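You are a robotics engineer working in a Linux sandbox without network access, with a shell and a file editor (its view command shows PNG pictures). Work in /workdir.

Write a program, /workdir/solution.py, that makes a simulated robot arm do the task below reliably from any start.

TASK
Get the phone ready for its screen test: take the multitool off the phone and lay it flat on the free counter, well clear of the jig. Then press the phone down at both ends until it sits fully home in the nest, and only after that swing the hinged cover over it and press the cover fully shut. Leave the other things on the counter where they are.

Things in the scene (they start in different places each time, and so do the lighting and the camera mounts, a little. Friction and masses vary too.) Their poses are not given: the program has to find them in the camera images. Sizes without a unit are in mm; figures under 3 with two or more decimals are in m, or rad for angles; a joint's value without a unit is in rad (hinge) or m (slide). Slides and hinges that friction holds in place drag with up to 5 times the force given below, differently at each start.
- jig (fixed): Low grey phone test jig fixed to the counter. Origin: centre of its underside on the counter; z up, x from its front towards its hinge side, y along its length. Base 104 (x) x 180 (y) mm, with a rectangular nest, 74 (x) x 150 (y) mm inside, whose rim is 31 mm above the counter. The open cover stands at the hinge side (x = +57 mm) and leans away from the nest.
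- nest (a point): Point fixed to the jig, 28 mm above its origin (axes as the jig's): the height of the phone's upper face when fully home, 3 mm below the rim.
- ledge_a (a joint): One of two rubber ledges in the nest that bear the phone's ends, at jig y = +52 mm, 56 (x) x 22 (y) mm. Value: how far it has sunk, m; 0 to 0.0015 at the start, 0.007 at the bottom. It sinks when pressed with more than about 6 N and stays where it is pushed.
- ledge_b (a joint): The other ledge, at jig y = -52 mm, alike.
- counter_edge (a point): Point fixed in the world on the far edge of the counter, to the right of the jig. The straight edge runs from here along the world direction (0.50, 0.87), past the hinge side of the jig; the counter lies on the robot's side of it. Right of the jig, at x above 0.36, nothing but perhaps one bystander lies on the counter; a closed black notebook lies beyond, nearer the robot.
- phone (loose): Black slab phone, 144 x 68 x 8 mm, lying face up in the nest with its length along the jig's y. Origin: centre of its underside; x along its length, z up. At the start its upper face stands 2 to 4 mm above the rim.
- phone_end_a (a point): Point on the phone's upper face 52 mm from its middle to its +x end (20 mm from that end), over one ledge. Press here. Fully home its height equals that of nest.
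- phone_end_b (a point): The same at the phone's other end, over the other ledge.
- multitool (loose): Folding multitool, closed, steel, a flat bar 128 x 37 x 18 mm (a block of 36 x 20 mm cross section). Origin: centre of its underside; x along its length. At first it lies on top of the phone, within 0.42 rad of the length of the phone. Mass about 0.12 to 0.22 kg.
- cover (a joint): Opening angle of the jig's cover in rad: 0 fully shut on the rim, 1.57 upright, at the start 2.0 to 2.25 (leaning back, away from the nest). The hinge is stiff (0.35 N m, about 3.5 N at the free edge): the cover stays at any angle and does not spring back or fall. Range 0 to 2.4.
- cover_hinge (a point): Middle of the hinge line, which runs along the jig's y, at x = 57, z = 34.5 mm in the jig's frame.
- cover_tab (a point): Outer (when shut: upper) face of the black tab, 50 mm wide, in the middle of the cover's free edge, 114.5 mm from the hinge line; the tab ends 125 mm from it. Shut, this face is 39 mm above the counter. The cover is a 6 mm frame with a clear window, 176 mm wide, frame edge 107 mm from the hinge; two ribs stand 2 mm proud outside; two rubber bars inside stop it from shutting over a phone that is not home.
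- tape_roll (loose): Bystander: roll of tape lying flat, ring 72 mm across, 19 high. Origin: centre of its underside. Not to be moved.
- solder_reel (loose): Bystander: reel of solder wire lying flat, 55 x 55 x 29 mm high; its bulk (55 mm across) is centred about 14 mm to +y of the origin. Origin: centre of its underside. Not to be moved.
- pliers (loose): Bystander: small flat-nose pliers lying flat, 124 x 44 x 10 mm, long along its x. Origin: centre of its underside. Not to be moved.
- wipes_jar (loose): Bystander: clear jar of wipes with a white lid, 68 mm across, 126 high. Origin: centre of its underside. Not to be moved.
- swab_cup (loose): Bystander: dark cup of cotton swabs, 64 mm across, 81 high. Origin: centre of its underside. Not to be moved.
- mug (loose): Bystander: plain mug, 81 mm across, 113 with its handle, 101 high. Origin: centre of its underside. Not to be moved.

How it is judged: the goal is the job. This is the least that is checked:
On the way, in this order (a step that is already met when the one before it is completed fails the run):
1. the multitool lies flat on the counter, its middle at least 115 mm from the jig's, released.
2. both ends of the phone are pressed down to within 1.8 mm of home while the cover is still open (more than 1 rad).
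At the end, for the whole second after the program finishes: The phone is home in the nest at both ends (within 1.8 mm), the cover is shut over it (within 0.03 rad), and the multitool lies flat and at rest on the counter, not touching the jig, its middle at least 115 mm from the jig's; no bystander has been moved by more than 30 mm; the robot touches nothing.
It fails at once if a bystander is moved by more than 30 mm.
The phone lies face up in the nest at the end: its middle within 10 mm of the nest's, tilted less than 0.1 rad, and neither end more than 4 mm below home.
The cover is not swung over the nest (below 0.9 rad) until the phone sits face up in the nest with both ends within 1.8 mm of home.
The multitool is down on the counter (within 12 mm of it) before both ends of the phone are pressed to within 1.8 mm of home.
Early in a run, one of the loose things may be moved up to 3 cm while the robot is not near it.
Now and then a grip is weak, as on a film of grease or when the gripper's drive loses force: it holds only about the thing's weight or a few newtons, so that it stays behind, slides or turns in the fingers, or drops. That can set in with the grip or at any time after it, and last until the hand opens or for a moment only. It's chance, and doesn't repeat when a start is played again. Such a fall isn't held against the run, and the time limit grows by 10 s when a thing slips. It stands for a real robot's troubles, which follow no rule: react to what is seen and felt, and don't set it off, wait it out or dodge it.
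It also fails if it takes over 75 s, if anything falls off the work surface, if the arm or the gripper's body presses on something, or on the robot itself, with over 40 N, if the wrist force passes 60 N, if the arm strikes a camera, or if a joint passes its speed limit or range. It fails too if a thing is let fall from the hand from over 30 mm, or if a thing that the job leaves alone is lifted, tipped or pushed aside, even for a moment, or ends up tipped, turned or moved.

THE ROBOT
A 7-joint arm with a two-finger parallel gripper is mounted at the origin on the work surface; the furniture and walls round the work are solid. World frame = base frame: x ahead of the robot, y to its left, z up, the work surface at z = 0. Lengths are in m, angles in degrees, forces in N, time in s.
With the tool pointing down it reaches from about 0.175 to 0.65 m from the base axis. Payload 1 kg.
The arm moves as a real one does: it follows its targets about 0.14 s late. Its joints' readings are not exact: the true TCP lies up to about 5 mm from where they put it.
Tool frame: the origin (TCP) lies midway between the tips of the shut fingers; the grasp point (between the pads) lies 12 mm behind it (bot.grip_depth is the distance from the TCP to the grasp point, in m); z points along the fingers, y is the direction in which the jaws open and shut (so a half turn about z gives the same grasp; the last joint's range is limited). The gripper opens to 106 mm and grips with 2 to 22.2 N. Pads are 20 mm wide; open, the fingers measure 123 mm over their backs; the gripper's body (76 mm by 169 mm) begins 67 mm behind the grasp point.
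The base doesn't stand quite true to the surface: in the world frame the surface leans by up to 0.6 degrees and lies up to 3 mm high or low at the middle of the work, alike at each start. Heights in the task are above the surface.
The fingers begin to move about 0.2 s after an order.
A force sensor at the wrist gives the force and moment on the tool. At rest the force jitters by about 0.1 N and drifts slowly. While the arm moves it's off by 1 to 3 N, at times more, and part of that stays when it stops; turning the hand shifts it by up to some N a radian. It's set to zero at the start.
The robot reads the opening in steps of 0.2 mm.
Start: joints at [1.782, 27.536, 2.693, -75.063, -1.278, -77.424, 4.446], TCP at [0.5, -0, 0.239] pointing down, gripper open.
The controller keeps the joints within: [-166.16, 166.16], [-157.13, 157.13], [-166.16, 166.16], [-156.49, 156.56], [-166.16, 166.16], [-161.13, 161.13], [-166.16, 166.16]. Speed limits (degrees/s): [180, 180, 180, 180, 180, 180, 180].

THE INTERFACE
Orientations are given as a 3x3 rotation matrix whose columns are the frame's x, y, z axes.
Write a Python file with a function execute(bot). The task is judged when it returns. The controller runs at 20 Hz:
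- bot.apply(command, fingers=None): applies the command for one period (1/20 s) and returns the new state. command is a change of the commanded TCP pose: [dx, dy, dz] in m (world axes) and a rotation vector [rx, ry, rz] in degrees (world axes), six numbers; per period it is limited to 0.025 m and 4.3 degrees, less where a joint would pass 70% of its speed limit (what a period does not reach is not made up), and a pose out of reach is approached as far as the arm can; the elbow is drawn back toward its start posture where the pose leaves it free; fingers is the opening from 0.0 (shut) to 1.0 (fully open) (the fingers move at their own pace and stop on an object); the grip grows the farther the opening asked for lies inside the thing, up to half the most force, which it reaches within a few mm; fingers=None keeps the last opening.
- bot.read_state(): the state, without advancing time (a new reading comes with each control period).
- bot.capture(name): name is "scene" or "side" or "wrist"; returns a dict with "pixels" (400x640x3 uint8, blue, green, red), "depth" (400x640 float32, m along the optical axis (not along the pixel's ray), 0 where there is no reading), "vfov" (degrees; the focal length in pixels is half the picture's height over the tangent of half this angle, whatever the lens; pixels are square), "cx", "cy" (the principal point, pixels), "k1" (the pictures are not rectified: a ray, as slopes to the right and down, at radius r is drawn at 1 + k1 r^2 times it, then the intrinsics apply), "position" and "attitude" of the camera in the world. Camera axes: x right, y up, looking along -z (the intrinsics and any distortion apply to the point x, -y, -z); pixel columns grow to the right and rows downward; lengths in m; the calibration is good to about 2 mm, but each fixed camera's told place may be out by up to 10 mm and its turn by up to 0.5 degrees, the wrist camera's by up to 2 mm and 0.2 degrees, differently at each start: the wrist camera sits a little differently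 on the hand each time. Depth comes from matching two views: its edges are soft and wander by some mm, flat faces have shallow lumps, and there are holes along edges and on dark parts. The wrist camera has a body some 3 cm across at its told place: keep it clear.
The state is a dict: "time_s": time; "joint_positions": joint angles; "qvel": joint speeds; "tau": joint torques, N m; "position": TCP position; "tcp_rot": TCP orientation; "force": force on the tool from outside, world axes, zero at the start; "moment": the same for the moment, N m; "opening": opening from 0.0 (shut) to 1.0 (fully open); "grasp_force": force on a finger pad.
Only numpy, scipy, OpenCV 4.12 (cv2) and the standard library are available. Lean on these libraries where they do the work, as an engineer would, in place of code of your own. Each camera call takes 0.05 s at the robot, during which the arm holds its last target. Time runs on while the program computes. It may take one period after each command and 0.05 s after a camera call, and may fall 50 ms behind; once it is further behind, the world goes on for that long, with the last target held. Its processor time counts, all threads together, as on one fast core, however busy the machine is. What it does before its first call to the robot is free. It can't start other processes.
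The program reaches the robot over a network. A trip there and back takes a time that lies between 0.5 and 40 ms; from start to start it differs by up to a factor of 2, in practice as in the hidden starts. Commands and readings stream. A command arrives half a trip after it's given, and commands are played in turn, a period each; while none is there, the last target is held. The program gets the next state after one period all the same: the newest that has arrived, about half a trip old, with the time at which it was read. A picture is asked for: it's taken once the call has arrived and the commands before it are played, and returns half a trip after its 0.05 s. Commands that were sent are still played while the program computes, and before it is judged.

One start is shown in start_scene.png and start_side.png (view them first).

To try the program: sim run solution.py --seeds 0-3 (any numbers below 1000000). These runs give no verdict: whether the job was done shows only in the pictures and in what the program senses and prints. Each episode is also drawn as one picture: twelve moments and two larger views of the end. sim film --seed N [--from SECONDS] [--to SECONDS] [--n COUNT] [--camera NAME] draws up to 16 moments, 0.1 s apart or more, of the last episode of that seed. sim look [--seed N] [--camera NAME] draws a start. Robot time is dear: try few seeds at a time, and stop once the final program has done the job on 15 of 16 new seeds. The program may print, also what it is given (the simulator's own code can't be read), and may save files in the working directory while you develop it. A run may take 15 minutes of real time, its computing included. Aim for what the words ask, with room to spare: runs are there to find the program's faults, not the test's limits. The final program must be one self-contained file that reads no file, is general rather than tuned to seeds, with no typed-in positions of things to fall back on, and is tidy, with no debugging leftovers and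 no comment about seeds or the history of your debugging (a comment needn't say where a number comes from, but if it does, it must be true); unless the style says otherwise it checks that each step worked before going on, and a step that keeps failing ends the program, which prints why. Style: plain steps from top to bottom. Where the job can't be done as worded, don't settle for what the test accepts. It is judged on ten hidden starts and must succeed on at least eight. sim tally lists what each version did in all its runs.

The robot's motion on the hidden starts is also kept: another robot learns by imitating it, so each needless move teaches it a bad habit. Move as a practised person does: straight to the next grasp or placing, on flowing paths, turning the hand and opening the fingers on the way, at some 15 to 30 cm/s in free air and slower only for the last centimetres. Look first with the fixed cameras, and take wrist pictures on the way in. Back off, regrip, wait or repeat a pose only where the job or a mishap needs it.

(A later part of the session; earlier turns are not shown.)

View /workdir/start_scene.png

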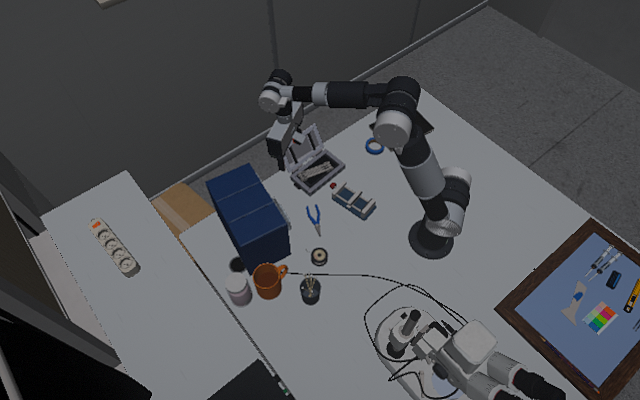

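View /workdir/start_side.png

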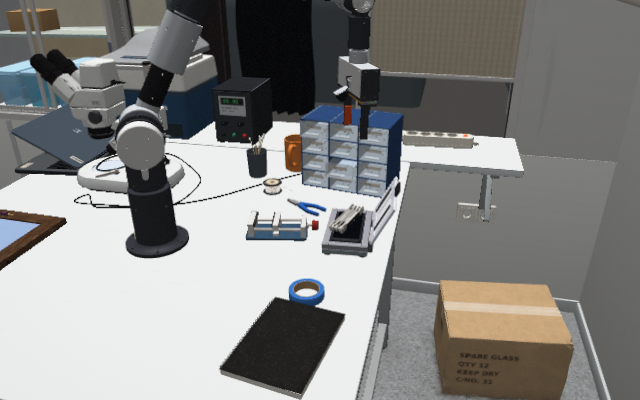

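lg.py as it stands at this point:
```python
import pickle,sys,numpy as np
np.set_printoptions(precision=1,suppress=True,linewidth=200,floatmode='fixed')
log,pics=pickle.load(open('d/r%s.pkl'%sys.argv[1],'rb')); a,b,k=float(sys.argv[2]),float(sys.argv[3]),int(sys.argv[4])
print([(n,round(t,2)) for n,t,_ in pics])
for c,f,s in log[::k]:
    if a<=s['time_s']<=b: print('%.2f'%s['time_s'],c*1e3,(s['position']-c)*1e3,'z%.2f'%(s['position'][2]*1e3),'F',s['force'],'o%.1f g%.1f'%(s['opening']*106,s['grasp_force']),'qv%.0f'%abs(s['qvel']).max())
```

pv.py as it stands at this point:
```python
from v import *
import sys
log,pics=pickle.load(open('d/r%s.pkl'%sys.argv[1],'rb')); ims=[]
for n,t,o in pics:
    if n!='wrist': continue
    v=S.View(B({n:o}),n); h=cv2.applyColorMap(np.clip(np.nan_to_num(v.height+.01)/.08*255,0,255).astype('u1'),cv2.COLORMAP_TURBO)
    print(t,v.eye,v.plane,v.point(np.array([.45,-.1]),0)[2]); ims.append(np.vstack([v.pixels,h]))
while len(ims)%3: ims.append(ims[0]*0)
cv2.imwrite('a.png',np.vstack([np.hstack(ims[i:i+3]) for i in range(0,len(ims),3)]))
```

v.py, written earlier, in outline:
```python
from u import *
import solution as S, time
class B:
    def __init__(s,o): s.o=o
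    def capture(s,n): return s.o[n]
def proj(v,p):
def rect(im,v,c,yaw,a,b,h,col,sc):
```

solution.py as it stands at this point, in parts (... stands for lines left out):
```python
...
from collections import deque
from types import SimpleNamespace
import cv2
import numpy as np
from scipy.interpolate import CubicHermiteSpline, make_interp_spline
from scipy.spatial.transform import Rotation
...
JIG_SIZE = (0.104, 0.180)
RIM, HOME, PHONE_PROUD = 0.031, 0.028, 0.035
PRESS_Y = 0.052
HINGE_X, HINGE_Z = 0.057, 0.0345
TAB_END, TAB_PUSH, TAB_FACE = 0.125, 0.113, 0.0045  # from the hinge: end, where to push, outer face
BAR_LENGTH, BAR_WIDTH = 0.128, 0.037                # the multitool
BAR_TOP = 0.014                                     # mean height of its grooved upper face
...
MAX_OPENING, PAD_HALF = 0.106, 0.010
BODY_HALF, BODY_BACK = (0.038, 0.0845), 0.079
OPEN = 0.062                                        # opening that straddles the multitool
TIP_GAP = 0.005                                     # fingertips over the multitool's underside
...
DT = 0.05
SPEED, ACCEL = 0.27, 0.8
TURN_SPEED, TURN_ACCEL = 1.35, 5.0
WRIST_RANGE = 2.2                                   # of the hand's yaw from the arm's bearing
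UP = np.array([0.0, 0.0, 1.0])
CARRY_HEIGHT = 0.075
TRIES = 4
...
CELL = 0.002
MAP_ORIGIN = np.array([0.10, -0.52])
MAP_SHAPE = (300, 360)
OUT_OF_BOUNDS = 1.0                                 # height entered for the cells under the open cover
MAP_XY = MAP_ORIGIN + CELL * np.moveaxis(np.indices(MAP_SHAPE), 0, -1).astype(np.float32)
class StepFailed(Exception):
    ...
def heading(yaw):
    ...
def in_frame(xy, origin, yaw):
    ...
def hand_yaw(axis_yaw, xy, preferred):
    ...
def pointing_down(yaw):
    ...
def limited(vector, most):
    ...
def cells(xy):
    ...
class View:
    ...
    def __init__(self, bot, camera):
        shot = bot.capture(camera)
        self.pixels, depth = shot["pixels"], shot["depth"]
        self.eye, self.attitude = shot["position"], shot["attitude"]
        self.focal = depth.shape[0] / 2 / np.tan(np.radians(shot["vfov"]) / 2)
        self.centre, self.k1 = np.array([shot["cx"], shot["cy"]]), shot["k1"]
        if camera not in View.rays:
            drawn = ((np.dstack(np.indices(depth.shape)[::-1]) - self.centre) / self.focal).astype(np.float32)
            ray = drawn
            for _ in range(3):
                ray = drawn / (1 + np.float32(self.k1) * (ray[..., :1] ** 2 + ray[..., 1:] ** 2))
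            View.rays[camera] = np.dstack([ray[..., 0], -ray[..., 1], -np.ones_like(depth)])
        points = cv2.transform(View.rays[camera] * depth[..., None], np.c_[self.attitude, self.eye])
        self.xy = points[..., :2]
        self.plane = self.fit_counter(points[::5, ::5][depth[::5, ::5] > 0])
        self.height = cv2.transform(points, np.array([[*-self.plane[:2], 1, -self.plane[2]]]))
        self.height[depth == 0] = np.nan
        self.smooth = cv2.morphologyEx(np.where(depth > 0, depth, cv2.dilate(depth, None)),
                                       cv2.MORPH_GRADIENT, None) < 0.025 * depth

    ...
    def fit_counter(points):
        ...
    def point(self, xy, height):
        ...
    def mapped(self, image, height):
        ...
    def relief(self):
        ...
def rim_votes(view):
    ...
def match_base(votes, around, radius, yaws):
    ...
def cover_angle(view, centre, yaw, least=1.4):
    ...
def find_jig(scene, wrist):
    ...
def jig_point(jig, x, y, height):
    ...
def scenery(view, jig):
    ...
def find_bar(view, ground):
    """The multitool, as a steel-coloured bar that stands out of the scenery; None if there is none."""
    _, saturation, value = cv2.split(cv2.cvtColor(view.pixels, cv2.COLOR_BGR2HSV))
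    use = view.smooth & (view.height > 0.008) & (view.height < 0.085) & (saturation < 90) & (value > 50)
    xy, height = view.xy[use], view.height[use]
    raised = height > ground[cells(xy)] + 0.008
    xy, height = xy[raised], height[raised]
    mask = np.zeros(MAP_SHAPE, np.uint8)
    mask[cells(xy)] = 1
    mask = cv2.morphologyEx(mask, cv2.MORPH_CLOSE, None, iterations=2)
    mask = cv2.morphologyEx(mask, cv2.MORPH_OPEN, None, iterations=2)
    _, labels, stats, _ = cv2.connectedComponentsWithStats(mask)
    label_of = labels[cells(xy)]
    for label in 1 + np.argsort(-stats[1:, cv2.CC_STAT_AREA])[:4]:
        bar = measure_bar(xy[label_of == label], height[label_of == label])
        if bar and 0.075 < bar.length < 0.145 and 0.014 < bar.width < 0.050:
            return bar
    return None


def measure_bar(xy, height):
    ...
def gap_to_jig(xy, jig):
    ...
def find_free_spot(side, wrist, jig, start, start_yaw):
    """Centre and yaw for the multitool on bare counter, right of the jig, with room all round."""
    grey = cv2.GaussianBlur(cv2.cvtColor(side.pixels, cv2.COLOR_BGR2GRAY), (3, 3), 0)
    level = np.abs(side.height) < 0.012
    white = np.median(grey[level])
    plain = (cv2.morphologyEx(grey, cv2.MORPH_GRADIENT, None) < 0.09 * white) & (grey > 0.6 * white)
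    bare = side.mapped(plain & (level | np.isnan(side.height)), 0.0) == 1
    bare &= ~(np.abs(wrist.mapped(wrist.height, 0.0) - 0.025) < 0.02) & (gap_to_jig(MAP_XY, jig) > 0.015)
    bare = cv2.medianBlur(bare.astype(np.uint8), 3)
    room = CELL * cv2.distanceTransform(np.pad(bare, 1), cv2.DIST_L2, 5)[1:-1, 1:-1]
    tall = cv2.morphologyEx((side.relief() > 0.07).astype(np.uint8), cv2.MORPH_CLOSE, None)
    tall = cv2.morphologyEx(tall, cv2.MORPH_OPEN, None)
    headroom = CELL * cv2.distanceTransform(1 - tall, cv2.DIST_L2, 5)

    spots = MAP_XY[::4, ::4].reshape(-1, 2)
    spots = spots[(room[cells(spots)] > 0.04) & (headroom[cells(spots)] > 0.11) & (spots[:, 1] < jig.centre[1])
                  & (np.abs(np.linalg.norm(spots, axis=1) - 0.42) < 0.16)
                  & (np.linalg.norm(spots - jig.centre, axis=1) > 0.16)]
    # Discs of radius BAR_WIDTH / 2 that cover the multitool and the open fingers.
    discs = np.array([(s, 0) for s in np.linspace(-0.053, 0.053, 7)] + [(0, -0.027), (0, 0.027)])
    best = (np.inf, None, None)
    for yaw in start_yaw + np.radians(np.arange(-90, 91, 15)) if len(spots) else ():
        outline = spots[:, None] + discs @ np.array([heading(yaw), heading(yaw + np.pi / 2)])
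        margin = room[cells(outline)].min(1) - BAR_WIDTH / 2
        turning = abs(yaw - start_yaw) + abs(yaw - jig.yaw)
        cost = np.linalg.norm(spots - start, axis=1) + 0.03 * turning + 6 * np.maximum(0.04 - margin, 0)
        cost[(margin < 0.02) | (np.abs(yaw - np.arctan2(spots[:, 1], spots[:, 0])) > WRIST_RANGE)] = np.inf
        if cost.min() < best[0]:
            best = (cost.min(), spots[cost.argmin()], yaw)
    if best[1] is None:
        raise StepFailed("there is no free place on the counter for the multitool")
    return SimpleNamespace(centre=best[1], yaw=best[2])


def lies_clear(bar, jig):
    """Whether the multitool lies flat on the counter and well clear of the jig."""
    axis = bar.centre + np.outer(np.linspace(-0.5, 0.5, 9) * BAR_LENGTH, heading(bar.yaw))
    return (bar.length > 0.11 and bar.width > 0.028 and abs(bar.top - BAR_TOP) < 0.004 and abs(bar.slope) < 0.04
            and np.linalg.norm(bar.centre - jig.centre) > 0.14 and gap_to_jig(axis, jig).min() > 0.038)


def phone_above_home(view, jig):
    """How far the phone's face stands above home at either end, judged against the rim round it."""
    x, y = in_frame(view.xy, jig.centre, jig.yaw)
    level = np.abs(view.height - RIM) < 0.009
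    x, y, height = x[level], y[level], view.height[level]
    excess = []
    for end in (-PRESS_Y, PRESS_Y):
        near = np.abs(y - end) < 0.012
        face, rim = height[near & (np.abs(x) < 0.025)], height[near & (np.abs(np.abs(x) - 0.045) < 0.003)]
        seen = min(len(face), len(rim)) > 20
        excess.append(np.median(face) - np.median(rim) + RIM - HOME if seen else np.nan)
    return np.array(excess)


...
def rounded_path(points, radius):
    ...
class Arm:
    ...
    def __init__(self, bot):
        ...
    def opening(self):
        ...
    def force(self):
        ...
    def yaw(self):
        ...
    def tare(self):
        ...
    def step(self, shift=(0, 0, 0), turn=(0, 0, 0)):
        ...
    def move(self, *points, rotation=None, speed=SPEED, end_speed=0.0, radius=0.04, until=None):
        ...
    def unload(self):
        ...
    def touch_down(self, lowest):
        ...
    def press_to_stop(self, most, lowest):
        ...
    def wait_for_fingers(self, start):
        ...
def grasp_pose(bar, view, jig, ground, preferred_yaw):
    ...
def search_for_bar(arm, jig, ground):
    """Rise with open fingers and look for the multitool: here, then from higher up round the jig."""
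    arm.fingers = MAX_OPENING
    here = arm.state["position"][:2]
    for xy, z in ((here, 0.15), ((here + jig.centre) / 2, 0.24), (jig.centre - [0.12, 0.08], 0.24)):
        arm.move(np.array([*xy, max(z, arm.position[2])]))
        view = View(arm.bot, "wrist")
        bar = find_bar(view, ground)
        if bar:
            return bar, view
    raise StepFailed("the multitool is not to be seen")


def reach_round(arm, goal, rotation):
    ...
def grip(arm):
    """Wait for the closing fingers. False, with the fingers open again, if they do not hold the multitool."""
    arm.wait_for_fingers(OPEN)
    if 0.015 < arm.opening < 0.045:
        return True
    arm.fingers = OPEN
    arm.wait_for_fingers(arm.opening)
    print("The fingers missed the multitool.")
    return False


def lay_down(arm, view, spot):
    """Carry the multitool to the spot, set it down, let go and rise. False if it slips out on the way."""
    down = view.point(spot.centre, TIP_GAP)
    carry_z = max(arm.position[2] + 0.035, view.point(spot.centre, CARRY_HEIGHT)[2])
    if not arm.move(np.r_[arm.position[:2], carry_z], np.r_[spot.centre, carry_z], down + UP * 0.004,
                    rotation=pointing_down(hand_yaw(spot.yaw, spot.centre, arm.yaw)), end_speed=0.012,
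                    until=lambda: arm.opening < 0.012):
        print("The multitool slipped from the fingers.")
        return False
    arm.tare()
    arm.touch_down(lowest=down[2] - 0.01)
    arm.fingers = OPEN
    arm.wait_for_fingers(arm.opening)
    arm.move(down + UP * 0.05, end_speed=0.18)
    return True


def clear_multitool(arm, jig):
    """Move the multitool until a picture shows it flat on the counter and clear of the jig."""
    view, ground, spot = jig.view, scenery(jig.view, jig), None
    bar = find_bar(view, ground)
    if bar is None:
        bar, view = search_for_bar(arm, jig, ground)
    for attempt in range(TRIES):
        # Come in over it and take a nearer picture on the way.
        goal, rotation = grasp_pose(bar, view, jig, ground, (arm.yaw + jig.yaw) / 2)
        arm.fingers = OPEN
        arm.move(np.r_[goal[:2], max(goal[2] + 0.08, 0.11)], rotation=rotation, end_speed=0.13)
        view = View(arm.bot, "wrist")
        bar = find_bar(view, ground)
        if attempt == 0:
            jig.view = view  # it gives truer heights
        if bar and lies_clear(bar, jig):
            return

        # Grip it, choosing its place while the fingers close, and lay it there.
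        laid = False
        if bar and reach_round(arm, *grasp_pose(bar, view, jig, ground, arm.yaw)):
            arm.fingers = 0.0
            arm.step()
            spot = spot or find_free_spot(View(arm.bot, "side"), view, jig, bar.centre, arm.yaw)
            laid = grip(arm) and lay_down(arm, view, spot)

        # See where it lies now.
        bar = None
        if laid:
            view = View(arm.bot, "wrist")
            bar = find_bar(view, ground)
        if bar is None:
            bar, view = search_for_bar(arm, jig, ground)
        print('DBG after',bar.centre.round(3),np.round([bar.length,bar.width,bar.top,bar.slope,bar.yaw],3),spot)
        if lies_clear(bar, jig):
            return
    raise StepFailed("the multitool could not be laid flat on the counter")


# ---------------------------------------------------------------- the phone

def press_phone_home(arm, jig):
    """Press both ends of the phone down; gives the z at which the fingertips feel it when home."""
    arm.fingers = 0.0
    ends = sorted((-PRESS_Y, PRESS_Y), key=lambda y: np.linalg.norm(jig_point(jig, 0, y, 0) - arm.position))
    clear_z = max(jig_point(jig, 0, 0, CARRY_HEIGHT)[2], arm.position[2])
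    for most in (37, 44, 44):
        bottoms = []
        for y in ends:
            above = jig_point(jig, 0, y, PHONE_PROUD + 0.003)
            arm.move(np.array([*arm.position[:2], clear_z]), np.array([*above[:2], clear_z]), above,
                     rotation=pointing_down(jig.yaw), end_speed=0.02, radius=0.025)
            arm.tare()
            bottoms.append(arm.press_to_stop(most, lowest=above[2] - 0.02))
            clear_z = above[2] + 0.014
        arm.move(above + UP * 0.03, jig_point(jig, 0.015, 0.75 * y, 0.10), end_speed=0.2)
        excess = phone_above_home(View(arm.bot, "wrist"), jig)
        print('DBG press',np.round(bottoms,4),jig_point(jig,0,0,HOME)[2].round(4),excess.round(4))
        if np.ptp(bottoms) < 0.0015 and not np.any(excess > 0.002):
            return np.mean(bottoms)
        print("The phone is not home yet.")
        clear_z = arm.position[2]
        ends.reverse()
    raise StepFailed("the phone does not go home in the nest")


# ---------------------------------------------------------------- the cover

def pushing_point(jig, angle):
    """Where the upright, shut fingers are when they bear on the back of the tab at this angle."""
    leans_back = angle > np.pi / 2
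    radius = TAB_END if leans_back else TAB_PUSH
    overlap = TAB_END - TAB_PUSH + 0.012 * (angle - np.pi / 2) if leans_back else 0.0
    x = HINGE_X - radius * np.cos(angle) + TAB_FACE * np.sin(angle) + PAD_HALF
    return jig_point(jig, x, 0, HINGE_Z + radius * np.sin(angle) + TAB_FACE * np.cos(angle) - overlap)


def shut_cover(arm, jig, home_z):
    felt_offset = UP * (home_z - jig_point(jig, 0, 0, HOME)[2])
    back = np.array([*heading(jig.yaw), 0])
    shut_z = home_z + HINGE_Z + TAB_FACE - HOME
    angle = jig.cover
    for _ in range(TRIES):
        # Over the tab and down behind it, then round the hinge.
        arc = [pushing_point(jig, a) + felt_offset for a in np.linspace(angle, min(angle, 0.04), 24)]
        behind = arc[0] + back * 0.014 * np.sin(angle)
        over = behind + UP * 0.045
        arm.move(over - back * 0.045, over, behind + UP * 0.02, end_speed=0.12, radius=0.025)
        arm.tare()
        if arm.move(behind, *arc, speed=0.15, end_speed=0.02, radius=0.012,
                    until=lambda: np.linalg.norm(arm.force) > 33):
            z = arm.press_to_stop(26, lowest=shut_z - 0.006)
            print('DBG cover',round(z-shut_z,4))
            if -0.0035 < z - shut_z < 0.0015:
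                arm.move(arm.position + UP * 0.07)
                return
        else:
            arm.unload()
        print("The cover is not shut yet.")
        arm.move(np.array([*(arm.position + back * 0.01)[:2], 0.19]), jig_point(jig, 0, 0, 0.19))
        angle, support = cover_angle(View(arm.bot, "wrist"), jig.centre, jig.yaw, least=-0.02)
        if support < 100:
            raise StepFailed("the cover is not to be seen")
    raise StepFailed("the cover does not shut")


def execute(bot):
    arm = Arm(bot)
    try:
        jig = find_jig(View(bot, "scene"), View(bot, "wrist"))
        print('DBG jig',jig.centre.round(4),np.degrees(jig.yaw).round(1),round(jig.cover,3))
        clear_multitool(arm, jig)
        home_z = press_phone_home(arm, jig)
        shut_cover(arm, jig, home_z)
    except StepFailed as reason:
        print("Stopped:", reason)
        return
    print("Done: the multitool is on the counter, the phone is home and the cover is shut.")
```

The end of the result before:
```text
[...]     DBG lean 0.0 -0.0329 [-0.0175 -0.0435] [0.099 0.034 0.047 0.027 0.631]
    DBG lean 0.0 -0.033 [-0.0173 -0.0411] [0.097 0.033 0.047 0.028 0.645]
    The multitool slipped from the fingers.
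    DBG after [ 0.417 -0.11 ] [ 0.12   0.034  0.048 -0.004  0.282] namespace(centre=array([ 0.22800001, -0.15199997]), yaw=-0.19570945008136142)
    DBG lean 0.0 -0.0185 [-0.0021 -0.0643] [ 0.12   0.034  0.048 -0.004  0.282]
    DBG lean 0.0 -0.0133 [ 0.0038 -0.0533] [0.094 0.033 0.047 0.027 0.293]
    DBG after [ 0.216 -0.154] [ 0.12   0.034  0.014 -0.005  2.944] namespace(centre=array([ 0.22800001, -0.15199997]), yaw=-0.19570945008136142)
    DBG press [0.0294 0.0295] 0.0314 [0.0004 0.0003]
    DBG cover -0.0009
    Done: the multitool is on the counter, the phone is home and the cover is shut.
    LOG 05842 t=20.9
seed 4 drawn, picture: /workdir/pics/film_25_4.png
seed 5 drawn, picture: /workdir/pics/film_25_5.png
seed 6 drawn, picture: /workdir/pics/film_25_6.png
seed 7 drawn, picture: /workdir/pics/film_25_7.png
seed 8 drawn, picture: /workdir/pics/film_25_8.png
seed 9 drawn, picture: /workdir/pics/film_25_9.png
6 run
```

```bash
cd /workdir; python3 lg.py 05842 4.5 7 1 | cut -c1-150; python3 pv.py 05842 >/dev/null
```

View /workdir/a.png

```text
[('scene', 0.06), ('wrist', 0.12), ('wrist', 0.99), ('side', 1.75), ('wrist', 3.77), ('wrist', 4.33), ('wrist', 6.59), ('wrist', 6.96), ('wrist', 11.1
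4.53 [426.2 -82.3  96.6] [-0.1 -2.7 19.4] z115.99 F [0.8 0.2 0.9] o62.0 g0.0 qv15
4.58 [424.3 -82.8  88.9] [ 3.4 -1.3 21.2] z110.12 F [0.1 1.8 0.3] o62.0 g0.0 qv17
4.62 [423.1 -83.0  81.0] [ 5.1 -0.8 22.5] z103.46 F [ 0.5  0.5 -0.1] o62.0 g0.0 qv23
4.67 [422.6 -83.1  73.0] [ 4.8 -0.8 23.3] z96.33 F [ 0.4 -0.0 -0.0] o62.0 g0.0 qv24
4.72 [422.4 -83.2  65.0] [ 3.5 -0.8 23.6] z88.64 F [ 0.6 -0.1  0.1] o62.0 g0.0 qv26
4.78 [422.4 -83.2  57.0] [ 2.5 -1.0 23.7] z80.74 F [-0.0  0.0 -0.2] o62.0 g0.0 qv26
4.83 [422.4 -83.2  50.1] [ 2.0 -1.2 22.8] z72.84 F [ 0.4 -0.0 -0.2] o62.0 g0.0 qv26
4.88 [422.4 -83.2  45.1] [ 1.8 -1.2 19.9] z64.92 F [-0.0  0.5  0.4] o62.0 g0.0 qv24
4.92 [422.4 -83.2  42.1] [ 1.5 -1.1 15.2] z57.28 F [-0.6  0.6 -0.3] o62.0 g0.0 qv21
4.97 [422.4 -83.2  41.1] [ 1.0 -1.0  9.7] z50.74 F [-0.4 -0.0 -1.0] o62.0 g0.0 qv16
5.03 [422.4 -83.2  41.1] [ 0.6 -0.9  4.9] z45.94 F [ 0.3 -0.0 -0.8] o62.0 g0.0 qv11
5.08 [422.4 -83.2  41.1] [ 0.4 -1.0  2.1] z43.16 F [-0.4  0.7 -0.7] o62.0 g0.0 qv6
5.12 [422.4 -83.2  41.1] [ 0.4 -1.1  1.0] z42.08 F [-0.1  0.5 -0.8] o62.0 g0.0 qv4
5.17 [422.4 -83.2  41.1] [ 0.8 -1.3  0.8] z41.90 F [-0.3  0.4 -0.2] o62.0 g0.0 qv2
5.22 [422.4 -83.2  41.1] [ 1.0 -1.4  0.8] z41.90 F [-0.1  0.6 -0.4] o58.5 g0.0 qv1
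5.28 [422.4 -83.2  41.1] [ 0.9 -1.3  0.8] z41.85 F [-0.2  0.5 -0.2] o47.8 g0.0 qv1
5.33 [422.4 -83.2  41.1] [ 0.5 -1.0  0.6] z41.68 F [ 0.5 -0.3  0.9] o35.4 g11.7 qv9
5.38 [422.4 -83.2  41.1] [ 0.7 -1.2  0.6] z41.69 F [0.3 0.7 0.6] o35.6 g11.0 qv2
5.42 [422.4 -83.2  42.1] [ 0.7 -1.2 -0.4] z41.71 F [ 0.6  0.2 -0.5] o35.6 g11.0 qv1
5.47 [422.2 -83.2  45.0] [ 0.8 -1.2 -3.3] z41.70 F [ 0.5  0.6 -0.2] o35.6 g11.0 qv1
5.53 [421.6 -83.5  50.0] [ 0.8 -1.0 -8.2] z41.74 F [ 0.1 -0.0 -0.1] o35.4 g11.1 qv13
5.58 [419.8 -84.1  56.7] [  0.7  -0.0 -14.6] z42.10 F [ 0.5  0.6 -2.0] o35.4 g11.1 qv11
5.62 [416.0 -85.5  63.8] [  2.5   1.6 -19.3] z44.51 F [-0.7  0.4 -1.8] o35.4 g11.1 qv13
5.67 [410.7 -87.3  69.1] [  7.2   2.9 -19.2] z49.86 F [ 0.2 -0.3 -2.5] o35.4 g11.1 qv15
5.72 [403.0 -90.0  73.2] [ 14.3   4.4 -16.3] z56.95 F [ 1.2 -1.3 -1.4] o35.1 g11.0 qv19
5.78 [393.8 -93.3  75.4] [ 21.3   6.3 -11.2] z64.20 F [ 1.1  0.3 -0.7] o18.0 g0.0 qv20
5.83 [382.7 -97.2  76.1] [29.1  7.6 -5.8] z70.26 F [ 2.0  0.1 -0.1] o6.2 g0.0 qv20
5.88 [376.8 -99.3  77.4] [27.3  6.7 -3.2] z74.21 F [ 1.2  1.2 -0.3] o2.2 g0.0 qv23
5.92 [ 373.2 -100.7   80.2] [20.8  5.0 -3.8] z76.41 F [-0.7  0.3  0.3] o0.8 g0.0 qv25
5.97 [ 371.9 -101.3   84.6] [13.2  2.9 -6.6] z78.04 F [-0.6  0.5 -0.5] o0.5 g0.0 qv19
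6.03 [ 372.9 -101.2   90.8] [  6.2   0.8 -10.7] z80.11 F [ 0.2  0.7 -0.8] o0.5 g0.0 qv13
6.08 [ 376.1 -100.3   98.1] [ -0.4  -1.2 -14.9] z83.23 F [-0.3 -0.3 -1.2] o3.9 g0.0 qv12
6.12 [381.1 -98.9 106.4] [ -6.9  -2.9 -18.8] z87.56 F [ 0.1 -0.5 -0.6] o14.7 g0.0 qv18
6.17 [387.6 -96.9 115.7] [-13.7  -4.3 -22.7] z92.95 F [-1.0 -0.1 -1.4] o28.3 g0.0 qv26
6.22 [394.0 -95.0 124.8] [-17.4  -6.0 -24.9] z99.85 F [-0.4  0.4 -0.7] o42.8 g0.0 qv31
6.28 [399.4 -93.3 132.5] [-17.9  -6.9 -24.3] z108.17 F [-0.3 -0.3 -0.9] o57.6 g0.0 qv35
6.33 [403.9 -92.0 138.8] [-16.2  -6.8 -21.9] z116.94 F [-0.5  0.5 -0.2] o72.6 g0.0 qv35
6.38 [407.4 -91.0 143.7] [-13.5  -6.0 -18.5] z125.23 F [ 0.5  0.2 -0.7] o87.6 g0.0 qv32
6.42 [409.8 -90.2 147.2] [-10.7  -5.1 -14.7] z132.54 F [0.2 0.8 0.1] o99.3 g0.0 qv28
6.47 [411.3 -89.8 149.3] [ -8.0  -4.3 -10.7] z138.63 F [1.0 0.4 0.0] o103.6 g0.0 qv23
6.53 [411.8 -89.6 150.0] [-5.2 -3.4 -6.6] z143.39 F [ 0.9  0.6 -0.3] o105.2 g0.0 qv17
6.64 [412.1 -90.7 148.5] [-1.5 -1.0  0.6] z149.11 F [0.1 0.8 0.1] o106.0 g0.0 qv5
6.69 [412.7 -92.9 145.5] [-1.8  1.5  4.1] z149.61 F [ 0.1  0.4 -0.5] o106.0 g0.0 qv3
6.74 [413.5 -96.3 141.0] [-2.3  4.7  8.8] z149.75 F [-0.5  0.3 -0.2] o106.0 g0.0 qv6
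6.79 [ 414.7 -100.8  134.9] [-2.2  8.6 13.7] z148.55 F [-0.4  0.8  0.1] o106.0 g0.0 qv12
6.84 [ 416.1 -106.1  127.7] [-2.2 12.2 17.5] z145.16 F [0.1 1.1 0.3] o102.6 g0.0 qv17
6.89 [ 417.2 -110.4  121.8] [-2.7 13.0 18.3] z140.09 F [ 0.2  0.8 -0.3] o91.8 g0.0 qv23
```

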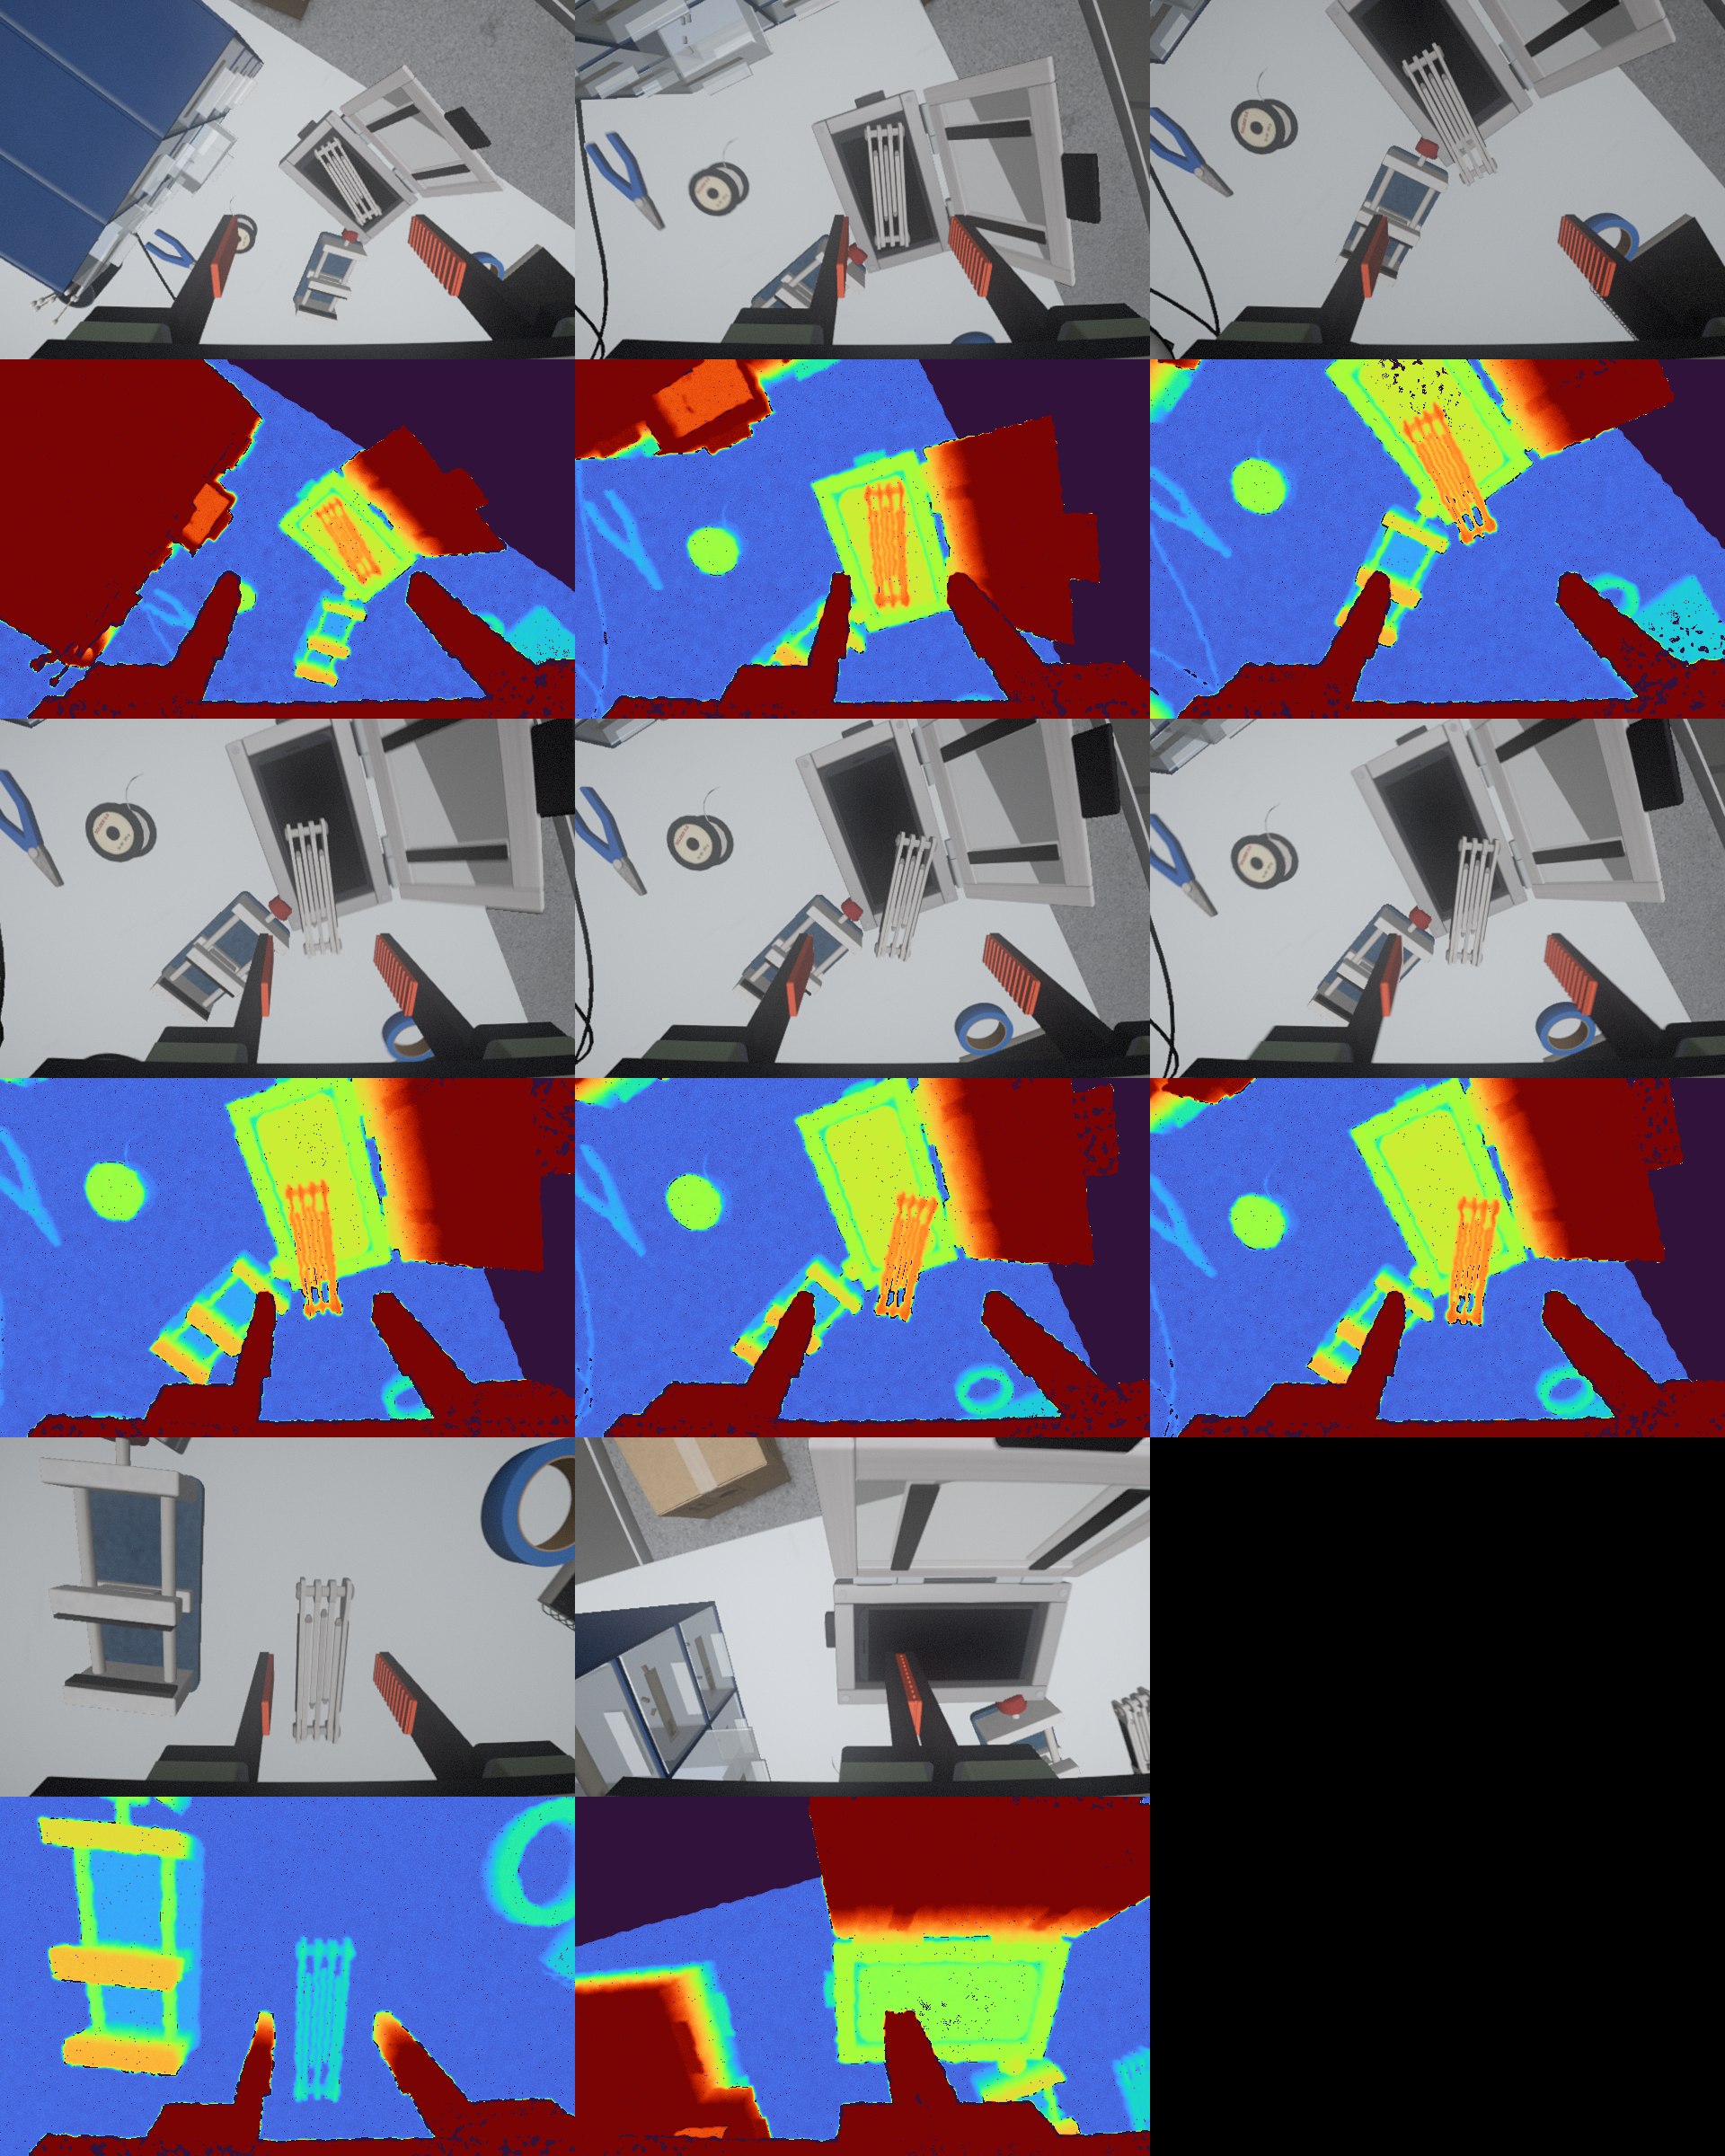

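```bash
cd /workdir; cat > t.py <<'E'
from v import *
src=open('solution.py').read(); S2={}; exec(src.replace("use = view.smooth & (view.height > 0.008)","use = (view.height > 0.008)"),S2)
for f in sorted(glob.glob('d/r*.pkl')):
    log,pics=pickle.load(open(f,'rb')); W=[S.View(B({n:o}),n) for n,t,o in pics if n=='wrist']
    jig=S.find_jig(S.View(B({'scene':pics[0][2]}),'scene'),W[0]); g=S.scenery(W[0],jig)
    z=[w.point(jig.centre,0)[2] for w in W[:2]]; d=[w.eye[2] for w in W[:2]]
    k=(z[0]-z[1])/(d[0]-d[1])
    print(f,'z',np.round(np.array(z)*1e3,1),'scale %.4f'%k,'extrap %.1f'%(1e3*(z[1]-k*d[1])))
    for fb in (S.find_bar,S2['find_bar']):
        print('   ',[ (b and '%.0fx%.0f %.0f %.2f'%(b.length*1e3,b.width*1e3,b.top*1e3,b.yaw)) for b in (fb(w,g) for w in W)])
E
python3 t.py
```

```text
d/r05842.pkl z [4.1 3.4] scale 0.0083 extrap 0.9
    ['125x37 47 0.60', '121x34 48 0.59', '99x34 47 0.63', '97x33 47 0.65', '120x34 48 0.28', '94x33 47 0.29', '120x34 14 2.94', '106x33 14 2.90']
    ['131x37 47 0.57', '131x38 47 0.59', '127x38 47 0.66', '130x37 47 0.64', '129x39 47 0.27', '129x38 47 0.29', '103x44 39 2.59', '111x33 14 2.89']
d/r07233.pkl z [4.2 3.6] scale 0.0058 extrap 1.9
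    ['128x35 48 1.40', '120x33 47 1.38', '120x33 49 1.40', '121x34 14 1.38', None, None]
    ['134x48 48 1.39', '131x37 47 1.39', None, None, None, None]
d/r16181.pkl z [-0.9 -0.5] scale -0.0040 extrap 0.6
    ['125x35 47 0.79', '122x35 47 0.79', '119x33 45 0.44', '119x34 45 0.43', '123x35 14 2.91', '90x36 14 2.96']
    ['131x38 47 0.81', '131x38 47 0.79', '128x36 44 0.45', '130x36 44 0.46', '133x39 13 2.91', '79x47 59 2.44']
d/r27784.pkl z [-1.7 -1.4] scale -0.0038 extrap -0.3
    ['126x34 46 0.65', '121x33 47 0.66', '122x34 47 0.40', '123x33 47 0.41', '122x35 14 3.02', None]
    ['131x38 46 0.65', '132x37 46 0.66', '130x38 46 0.41', '134x47 47 0.43', None, '115x29 32 2.27']
d/r28748.pkl z [2.9 2.4] scale 0.0051 extrap 0.9
    ['122x36 48 1.07', '122x33 47 1.06', '119x33 45 0.72', '100x33 45 0.76', '122x33 14 3.14', '122x28 14 3.14']
    ['129x38 47 1.07', '129x37 47 1.06', '127x38 45 0.73', '76x37 37 1.41', '130x44 13 0.01', '132x28 14 3.14']
d/r37704.pkl z [2.4 1.7] scale 0.0073 extrap -0.4
    ['124x36 47 1.56', '122x35 47 1.57', '121x34 14 2.35', None]
    ['127x40 47 1.58', '130x38 47 1.56', '131x38 13 2.36', '78x50 15 1.10']
d/r42648.pkl z [3.9 3.2] scale 0.0064 extrap 1.4
    ['124x36 48 1.77', '122x35 48 1.78', '101x33 47 2.09', '121x34 48 2.15', '121x33 14 3.09', None]
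    ['128x39 48 1.76', '131x37 48 1.78', '131x37 47 2.12', '128x43 47 2.11', '132x37 13 3.08', None]
d/r58631.pkl z [2.5 2.4] scale 0.0014 extrap 2.0
    ['124x34 48 0.27', '120x34 48 0.28', '122x33 14 0.03', '121x32 12 0.02']
    ['126x38 48 0.27', '128x36 48 0.28', '131x38 13 0.03', '132x48 12 2.99']
d/r61839.pkl z [-2.6 -2.1] scale -0.0043 extrap -0.9
    ['127x35 46 0.71', '122x34 47 0.70', '104x33 46 0.59', '105x33 46 0.59', '123x34 14 0.18', '77x32 12 0.14']
    ['134x38 46 0.72', '132x39 47 0.71', '129x37 46 0.58', '130x38 46 0.59', '78x18 33 1.06', '79x42 12 0.00']
```

```bash
cd /workdir; cat > t.py <<'E'
from v import *
src=open('solution.py').read(); mods=[]
for th in ('0.05','0.08'):
    S2={}; exec(src.replace("< 0.025 * depth","< %s * depth"%th),S2); mods.append(S2)
for f in sorted(glob.glob('d/r*.pkl')):
    log,pics=pickle.load(open(f,'rb')); print(f)
    for M in mods:
        W=[M['View'](B({n:o}),n) for n,t,o in pics if n=='wrist'][:-1]
        jig=M['find_jig'](M['View'](B({'scene':pics[0][2]}),'scene'),W[0]); g=M['scenery'](W[0],jig)
        print('   %.3f'%jig.cover,[ (b and '%.0fx%.0f %.0f %.2f'%(b.length*1e3,b.width*1e3,b.top*1e3,b.yaw)) for b in (M['find_bar'](w,g) for w in W)])
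E
python3 t.py
```

```text
d/r05842.pkl
   2.163 ['131x37 47 0.57', '131x38 47 0.59', '124x38 47 0.67', '124x37 47 0.64', '123x37 48 0.29', '123x37 47 0.27', '126x35 13 2.94']
   2.163 ['131x37 47 0.57', '131x38 47 0.59', '126x38 47 0.66', '126x37 47 0.66', '124x39 47 0.26', '125x38 47 0.27', None]
d/r07233.pkl
   2.063 ['132x39 48 1.40', '127x37 47 1.38', '125x34 48 1.39', '124x35 13 1.38', None]
   2.063 ['133x39 48 1.40', '131x37 47 1.39', '128x37 48 1.39', '132x37 13 1.38', None]
d/r16181.pkl
   2.198 ['130x38 47 0.82', '130x38 47 0.80', '122x35 45 0.46', '122x35 45 0.47', '126x36 14 2.91']
   2.198 ['130x38 47 0.81', '131x38 47 0.79', '127x36 44 0.45', '125x36 44 0.46', '131x37 13 2.91']
d/r27784.pkl
   2.113 ['131x38 46 0.65', '130x37 46 0.66', '129x37 47 0.41', '129x36 47 0.41', '126x37 13 3.01']
   2.113 ['131x38 46 0.65', '132x37 46 0.66', '130x38 46 0.41', '132x37 47 0.42', '131x39 13 3.01']
d/r28748.pkl
   2.032 ['129x38 47 1.07', '128x36 47 1.07', '123x38 45 0.73', '124x39 45 0.72', '125x35 13 3.13']
   2.032 ['129x38 47 1.07', '129x37 47 1.06', '126x38 45 0.73', '127x39 44 0.73', '130x38 13 0.00']
d/r37704.pkl
   2.221 ['128x40 47 1.57', '127x38 47 1.56', '131x36 13 2.35']
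   2.221 ['128x40 47 1.57', '130x38 47 1.56', '131x38 13 2.36']
d/r42648.pkl
   2.058 ['128x39 48 1.76', '128x37 48 1.77', '129x37 47 2.12', '127x37 47 2.14', '125x36 13 3.09']
   2.058 ['128x39 48 1.76', '131x37 48 1.78', '129x37 47 2.12', '127x37 47 2.13', '132x37 13 3.08']
d/r58631.pkl
   2.213 ['126x38 48 0.26', '127x36 48 0.28', '126x36 13 0.02']
   2.213 ['126x38 48 0.27', '128x36 48 0.28', '131x38 13 0.03']
d/r61839.pkl
   2.104 ['129x38 46 0.72', '130x38 47 0.70', '125x37 46 0.58', '125x37 46 0.57', '129x37 13 0.17']
   2.104 ['129x38 46 0.72', '132x39 47 0.71', '128x37 46 0.58', '127x38 46 0.59', '133x37 13 0.17']
```

```bash
cd /workdir; python3 - <<'E'
s=open('solution.py').read()
def rep(a,b):
    global s
    assert s.count(a)==1,a
    s=s.replace(a,b)
rep("< 0.025 * depth","< 0.05 * depth")
rep('''    spots = spots[(room[cells(spots)] > 0.04) & (headroom[cells(spots)] > 0.11) & (spots[:, 1] < jig.centre[1])
                  & (np.abs(np.linalg.norm(spots, axis=1) - 0.42) < 0.16)
                  & (np.linalg.norm(spots - jig.centre, axis=1) > 0.16)]
''','''    x, y = in_frame(spots, jig.centre, jig.yaw)
    usable = (room[cells(spots)] > 0.04) & (headroom[cells(spots)] > 0.11) & (np.hypot(x, y) > 0.16)
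    usable &= (spots[:, 1] < jig.centre[1]) & (x < 0.01)  # so that the way there passes in front of the cover
    usable &= np.abs(np.linalg.norm(spots, axis=1) - 0.42) < 0.16  # comfortably within reach
    spots = spots[usable]

''')
rep('''    arm.fingers = MAX_OPENING
    here''','''    arm.fingers = OPEN
    here''')
rep("0.015 < arm.opening < 0.045","0.028 < arm.opening < 0.045")
rep("The fingers missed the multitool.","The fingers did not close on the multitool's width.")
rep('''def phone_above_home(view, jig):
    """How far the phone's face stands above home at either end, judged against the rim round it."""''','''def phone_above_home(view, jig):
    """How far the phone's face stands above home at the higher end in view, judged against the rim."""''')
rep('''        seen = min(len(face), len(rim)) > 20
        excess.append(np.median(face) - np.median(rim) + RIM - HOME if seen else np.nan)
    return np.array(excess)''','''        if min(len(face), len(rim)) > 20:
            excess.append(np.median(face) - np.median(rim) + RIM - HOME)
    return max(excess, default=np.inf)''')
a=s.index("def press_phone_home"); b=s.index("# ---------------------------------------------------------------- the cover")
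s=s[:a]+'''def press_phone_home(arm, jig):
    """Press both ends of the phone down. Gives the z at which home was felt and the picture that confirms it."""
    arm.fingers = 0.0
    for most in (37, 44, 44):
        ends = [jig_point(jig, 0, y, PHONE_PROUD + 0.003) for y in (-PRESS_Y, PRESS_Y)]
        ends.sort(key=lambda end: np.linalg.norm(end - arm.position))
        bottoms = []
        for end, lift in zip(ends, (CARRY_HEIGHT - PHONE_PROUD, 0.014)):
            over = end + UP * lift
            arm.move(np.r_[arm.position[:2], max(arm.position[2], over[2])], over, end,
                     rotation=pointing_down(jig.yaw), end_speed=0.02, radius=0.025)
            arm.tare()
            bottoms.append(arm.press_to_stop(most, lowest=end[2] - 0.02))

        # Look at it on the way up to the cover.
        arm.move(end + UP * 0.03, 0.75 * end + 0.25 * jig_point(jig, 0.06, 0, 0.29), end_speed=0.2)
        view = View(arm.bot, "wrist")
        print('DBG press',np.round(bottoms,4),jig_point(jig,0,0,HOME)[2].round(4),round(phone_above_home(view, jig),4),cover_angle(view,jig.centre,jig.yaw))
        if np.ptp(bottoms) < 0.002 and phone_above_home(view, jig) < 0.0015:
            return np.mean(bottoms), view
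        print("The phone is not home yet.")
    raise StepFailed("the phone does not go home in the nest")


'''+s[b:]
rep("0.75 * end + 0.25 * jig_point(jig, 0.06, 0, 0.29)","np.r_[end[:2] + 0.2 * (behind_cover - end[:2]), end[2] + 0.062]")
rep('''    arm.fingers = 0.0
    for most in''','''    arm.fingers = 0.0
    behind_cover = pushing_point(jig, jig.cover)[:2]
    for most in''')
rep("0.2 * (behind_cover - end[:2])","0.15 * (behind_cover - end[:2])")
rep('''def shut_cover(arm, jig, home_z):
''','''def shut_cover(arm, jig, home_z, view):
    """Swing the cover over with the shut fingers and press it down until its tab is at the shut height."""
''')
rep('''    angle = jig.cover
    for _ in range(TRIES):
''','''    for _ in range(TRIES):
        angle, support = cover_angle(view, jig.centre, jig.yaw, least)
        if support < 100:
            raise StepFailed("the cover is not to be seen")

''')
rep('''        angle, support = cover_angle(View(arm.bot, "wrist"), jig.centre, jig.yaw, least=-0.02)
        if support < 100:
            raise StepFailed("the cover is not to be seen")
''','''        view, least = View(arm.bot, "wrist"), -0.02
''')
rep("    shut_z = home_z + HINGE_Z + TAB_FACE - HOME\n","    shut_z = home_z + HINGE_Z + TAB_FACE - HOME\n    least = 1.4  # the least opening to look for: at first the cover is still open\n")
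rep('''        home_z = press_phone_home(arm, jig)
        shut_cover(arm, jig, home_z)''','''        home_z, view = press_phone_home(arm, jig)
        shut_cover(arm, jig, home_z, view)''')
open('solution.py','w').write(s)
E
cat > t.py <<'E'
from v import *
for f in sorted(glob.glob('d/r*.pkl')):
    log,pics=pickle.load(open(f,'rb')); W=[S.View(B({n:o}),n) for n,t,o in pics if n=='wrist']
    jig=S.find_jig(S.View(B({'scene':pics[0][2]}),'scene'),W[0]); g=S.scenery(W[0],jig); bar=S.find_bar(W[1],g)
    sp=S.find_free_spot(S.View(B({'side':pics[3][2]}),'side'),W[1],jig,bar.centre,S.hand_yaw(bar.yaw,bar.centre,jig.yaw/2))
    print(f,round(jig.cover,3),S.cover_angle(W[1],jig.centre,jig.yaw),S.cover_angle(W[-1],jig.centre,jig.yaw),sp.centre,round(sp.yaw,2))
E
python3 t.py
sed -i 's/st=bot.apply(c,fingers); /st=bot.apply(c,fingers); st=globals().get("POST",lambda w,x:x)(s,st); /' wrap.txt
cat > hook2.txt <<'E'

def POST(w,st):
    st=dict(st); p=st['position']; w.ph=getattr(w,'ph',0); n=sum(1 for k in w.pics if k[0]=='wrist')
    if n==3 and st['opening']<.02 and st['force'][2]>6: st['force']=st['force']*0+[0,0,38.]
    if n>=4 and w.ph==0 and np.linalg.norm(st['force'])>5 and p[2]>.14: w.ph=1
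    if w.ph==1 and p[2]<.125: st['force']=st['force']*0+[0,0,35.]; w.ph=2
    return st
E
./go 7 hook2.txt
```

```text
d/r05842.pkl 2.163 (np.float64(2.167755932548558), np.int64(4127)) (np.float64(2.148813938895727), np.int64(8964)) [ 0.22800001 -0.15199997] -0.19
d/r07233.pkl 2.063 (np.float64(2.077306514259353), np.int64(3335)) (np.float64(2.06905542723879), np.int64(5008)) [ 0.212      -0.17599999] -0.19
d/r16181.pkl 2.198 (np.float64(2.2121487959839445), np.int64(4609)) (np.float64(2.19531645570831), np.int64(8606)) [ 0.26000001 -0.17599999] -0.25
d/r27784.pkl 2.113 (np.float64(2.116417264605884), np.int64(3825)) (np.float64(2.097242625846486), np.int64(7794)) [ 0.26800001 -0.19199999] -0.12
d/r28748.pkl 2.032 (np.float64(2.0427972497986304), np.int64(4159)) (np.float64(2.030851479538365), np.int64(6851)) [ 0.38800002 -0.21599998] 0.02
d/r37704.pkl 2.221 (np.float64(2.229703119245343), np.int64(4614)) (np.float64(2.227865051270174), np.int64(8421)) [ 0.22800001 -0.16799997] -0.8
d/r42648.pkl 2.058 (np.float64(2.047738108933252), np.int64(3896)) (np.float64(2.0730416054905603), np.int64(7940)) [ 0.25200001 -0.15999999] -0.06
d/r58631.pkl 2.213 (np.float64(2.2279221244512826), np.int64(4219)) (np.float64(2.20649092344126), np.int64(8768)) [ 0.212      -0.15199997] -0.25
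d/r61839.pkl 2.104 (np.float64(2.113776731206357), np.int64(3922)) (np.float64(2.093226172144599), np.int64(7698)) [ 0.212      -0.15199997] 0.18
seed 7: stopped at 13.87 s: the force at the wrist passed 60 N (13.87 s, 0.05 s of it while the program computed)
  peaks (forces smoothed over 0.04 s; joint_speed as a share of its limit): {'wrist_N': 60.08, 'joint_speed': 0.46}
  printed:
    DBG jig [ 0.453  -0.0675] -28.5 2.198
    DBG lean 0.0 -0.0301 [-0.0124 -0.0092] [0.13  0.038 0.047 0.004 0.816]
    DBG lean 0.0 -0.0288 [-0.0111 -0.0081] [0.131 0.038 0.047 0.01  0.789]
    DBG after [ 0.224 -0.179] [0.125 0.036 0.014 0.002 0.005] namespace(centre=array([ 0.22      , -0.17599999]), yaw=0.003975300559160844)
seed 7 drawn, picture: /workdir/pics/film_26_7.png
1 run
```

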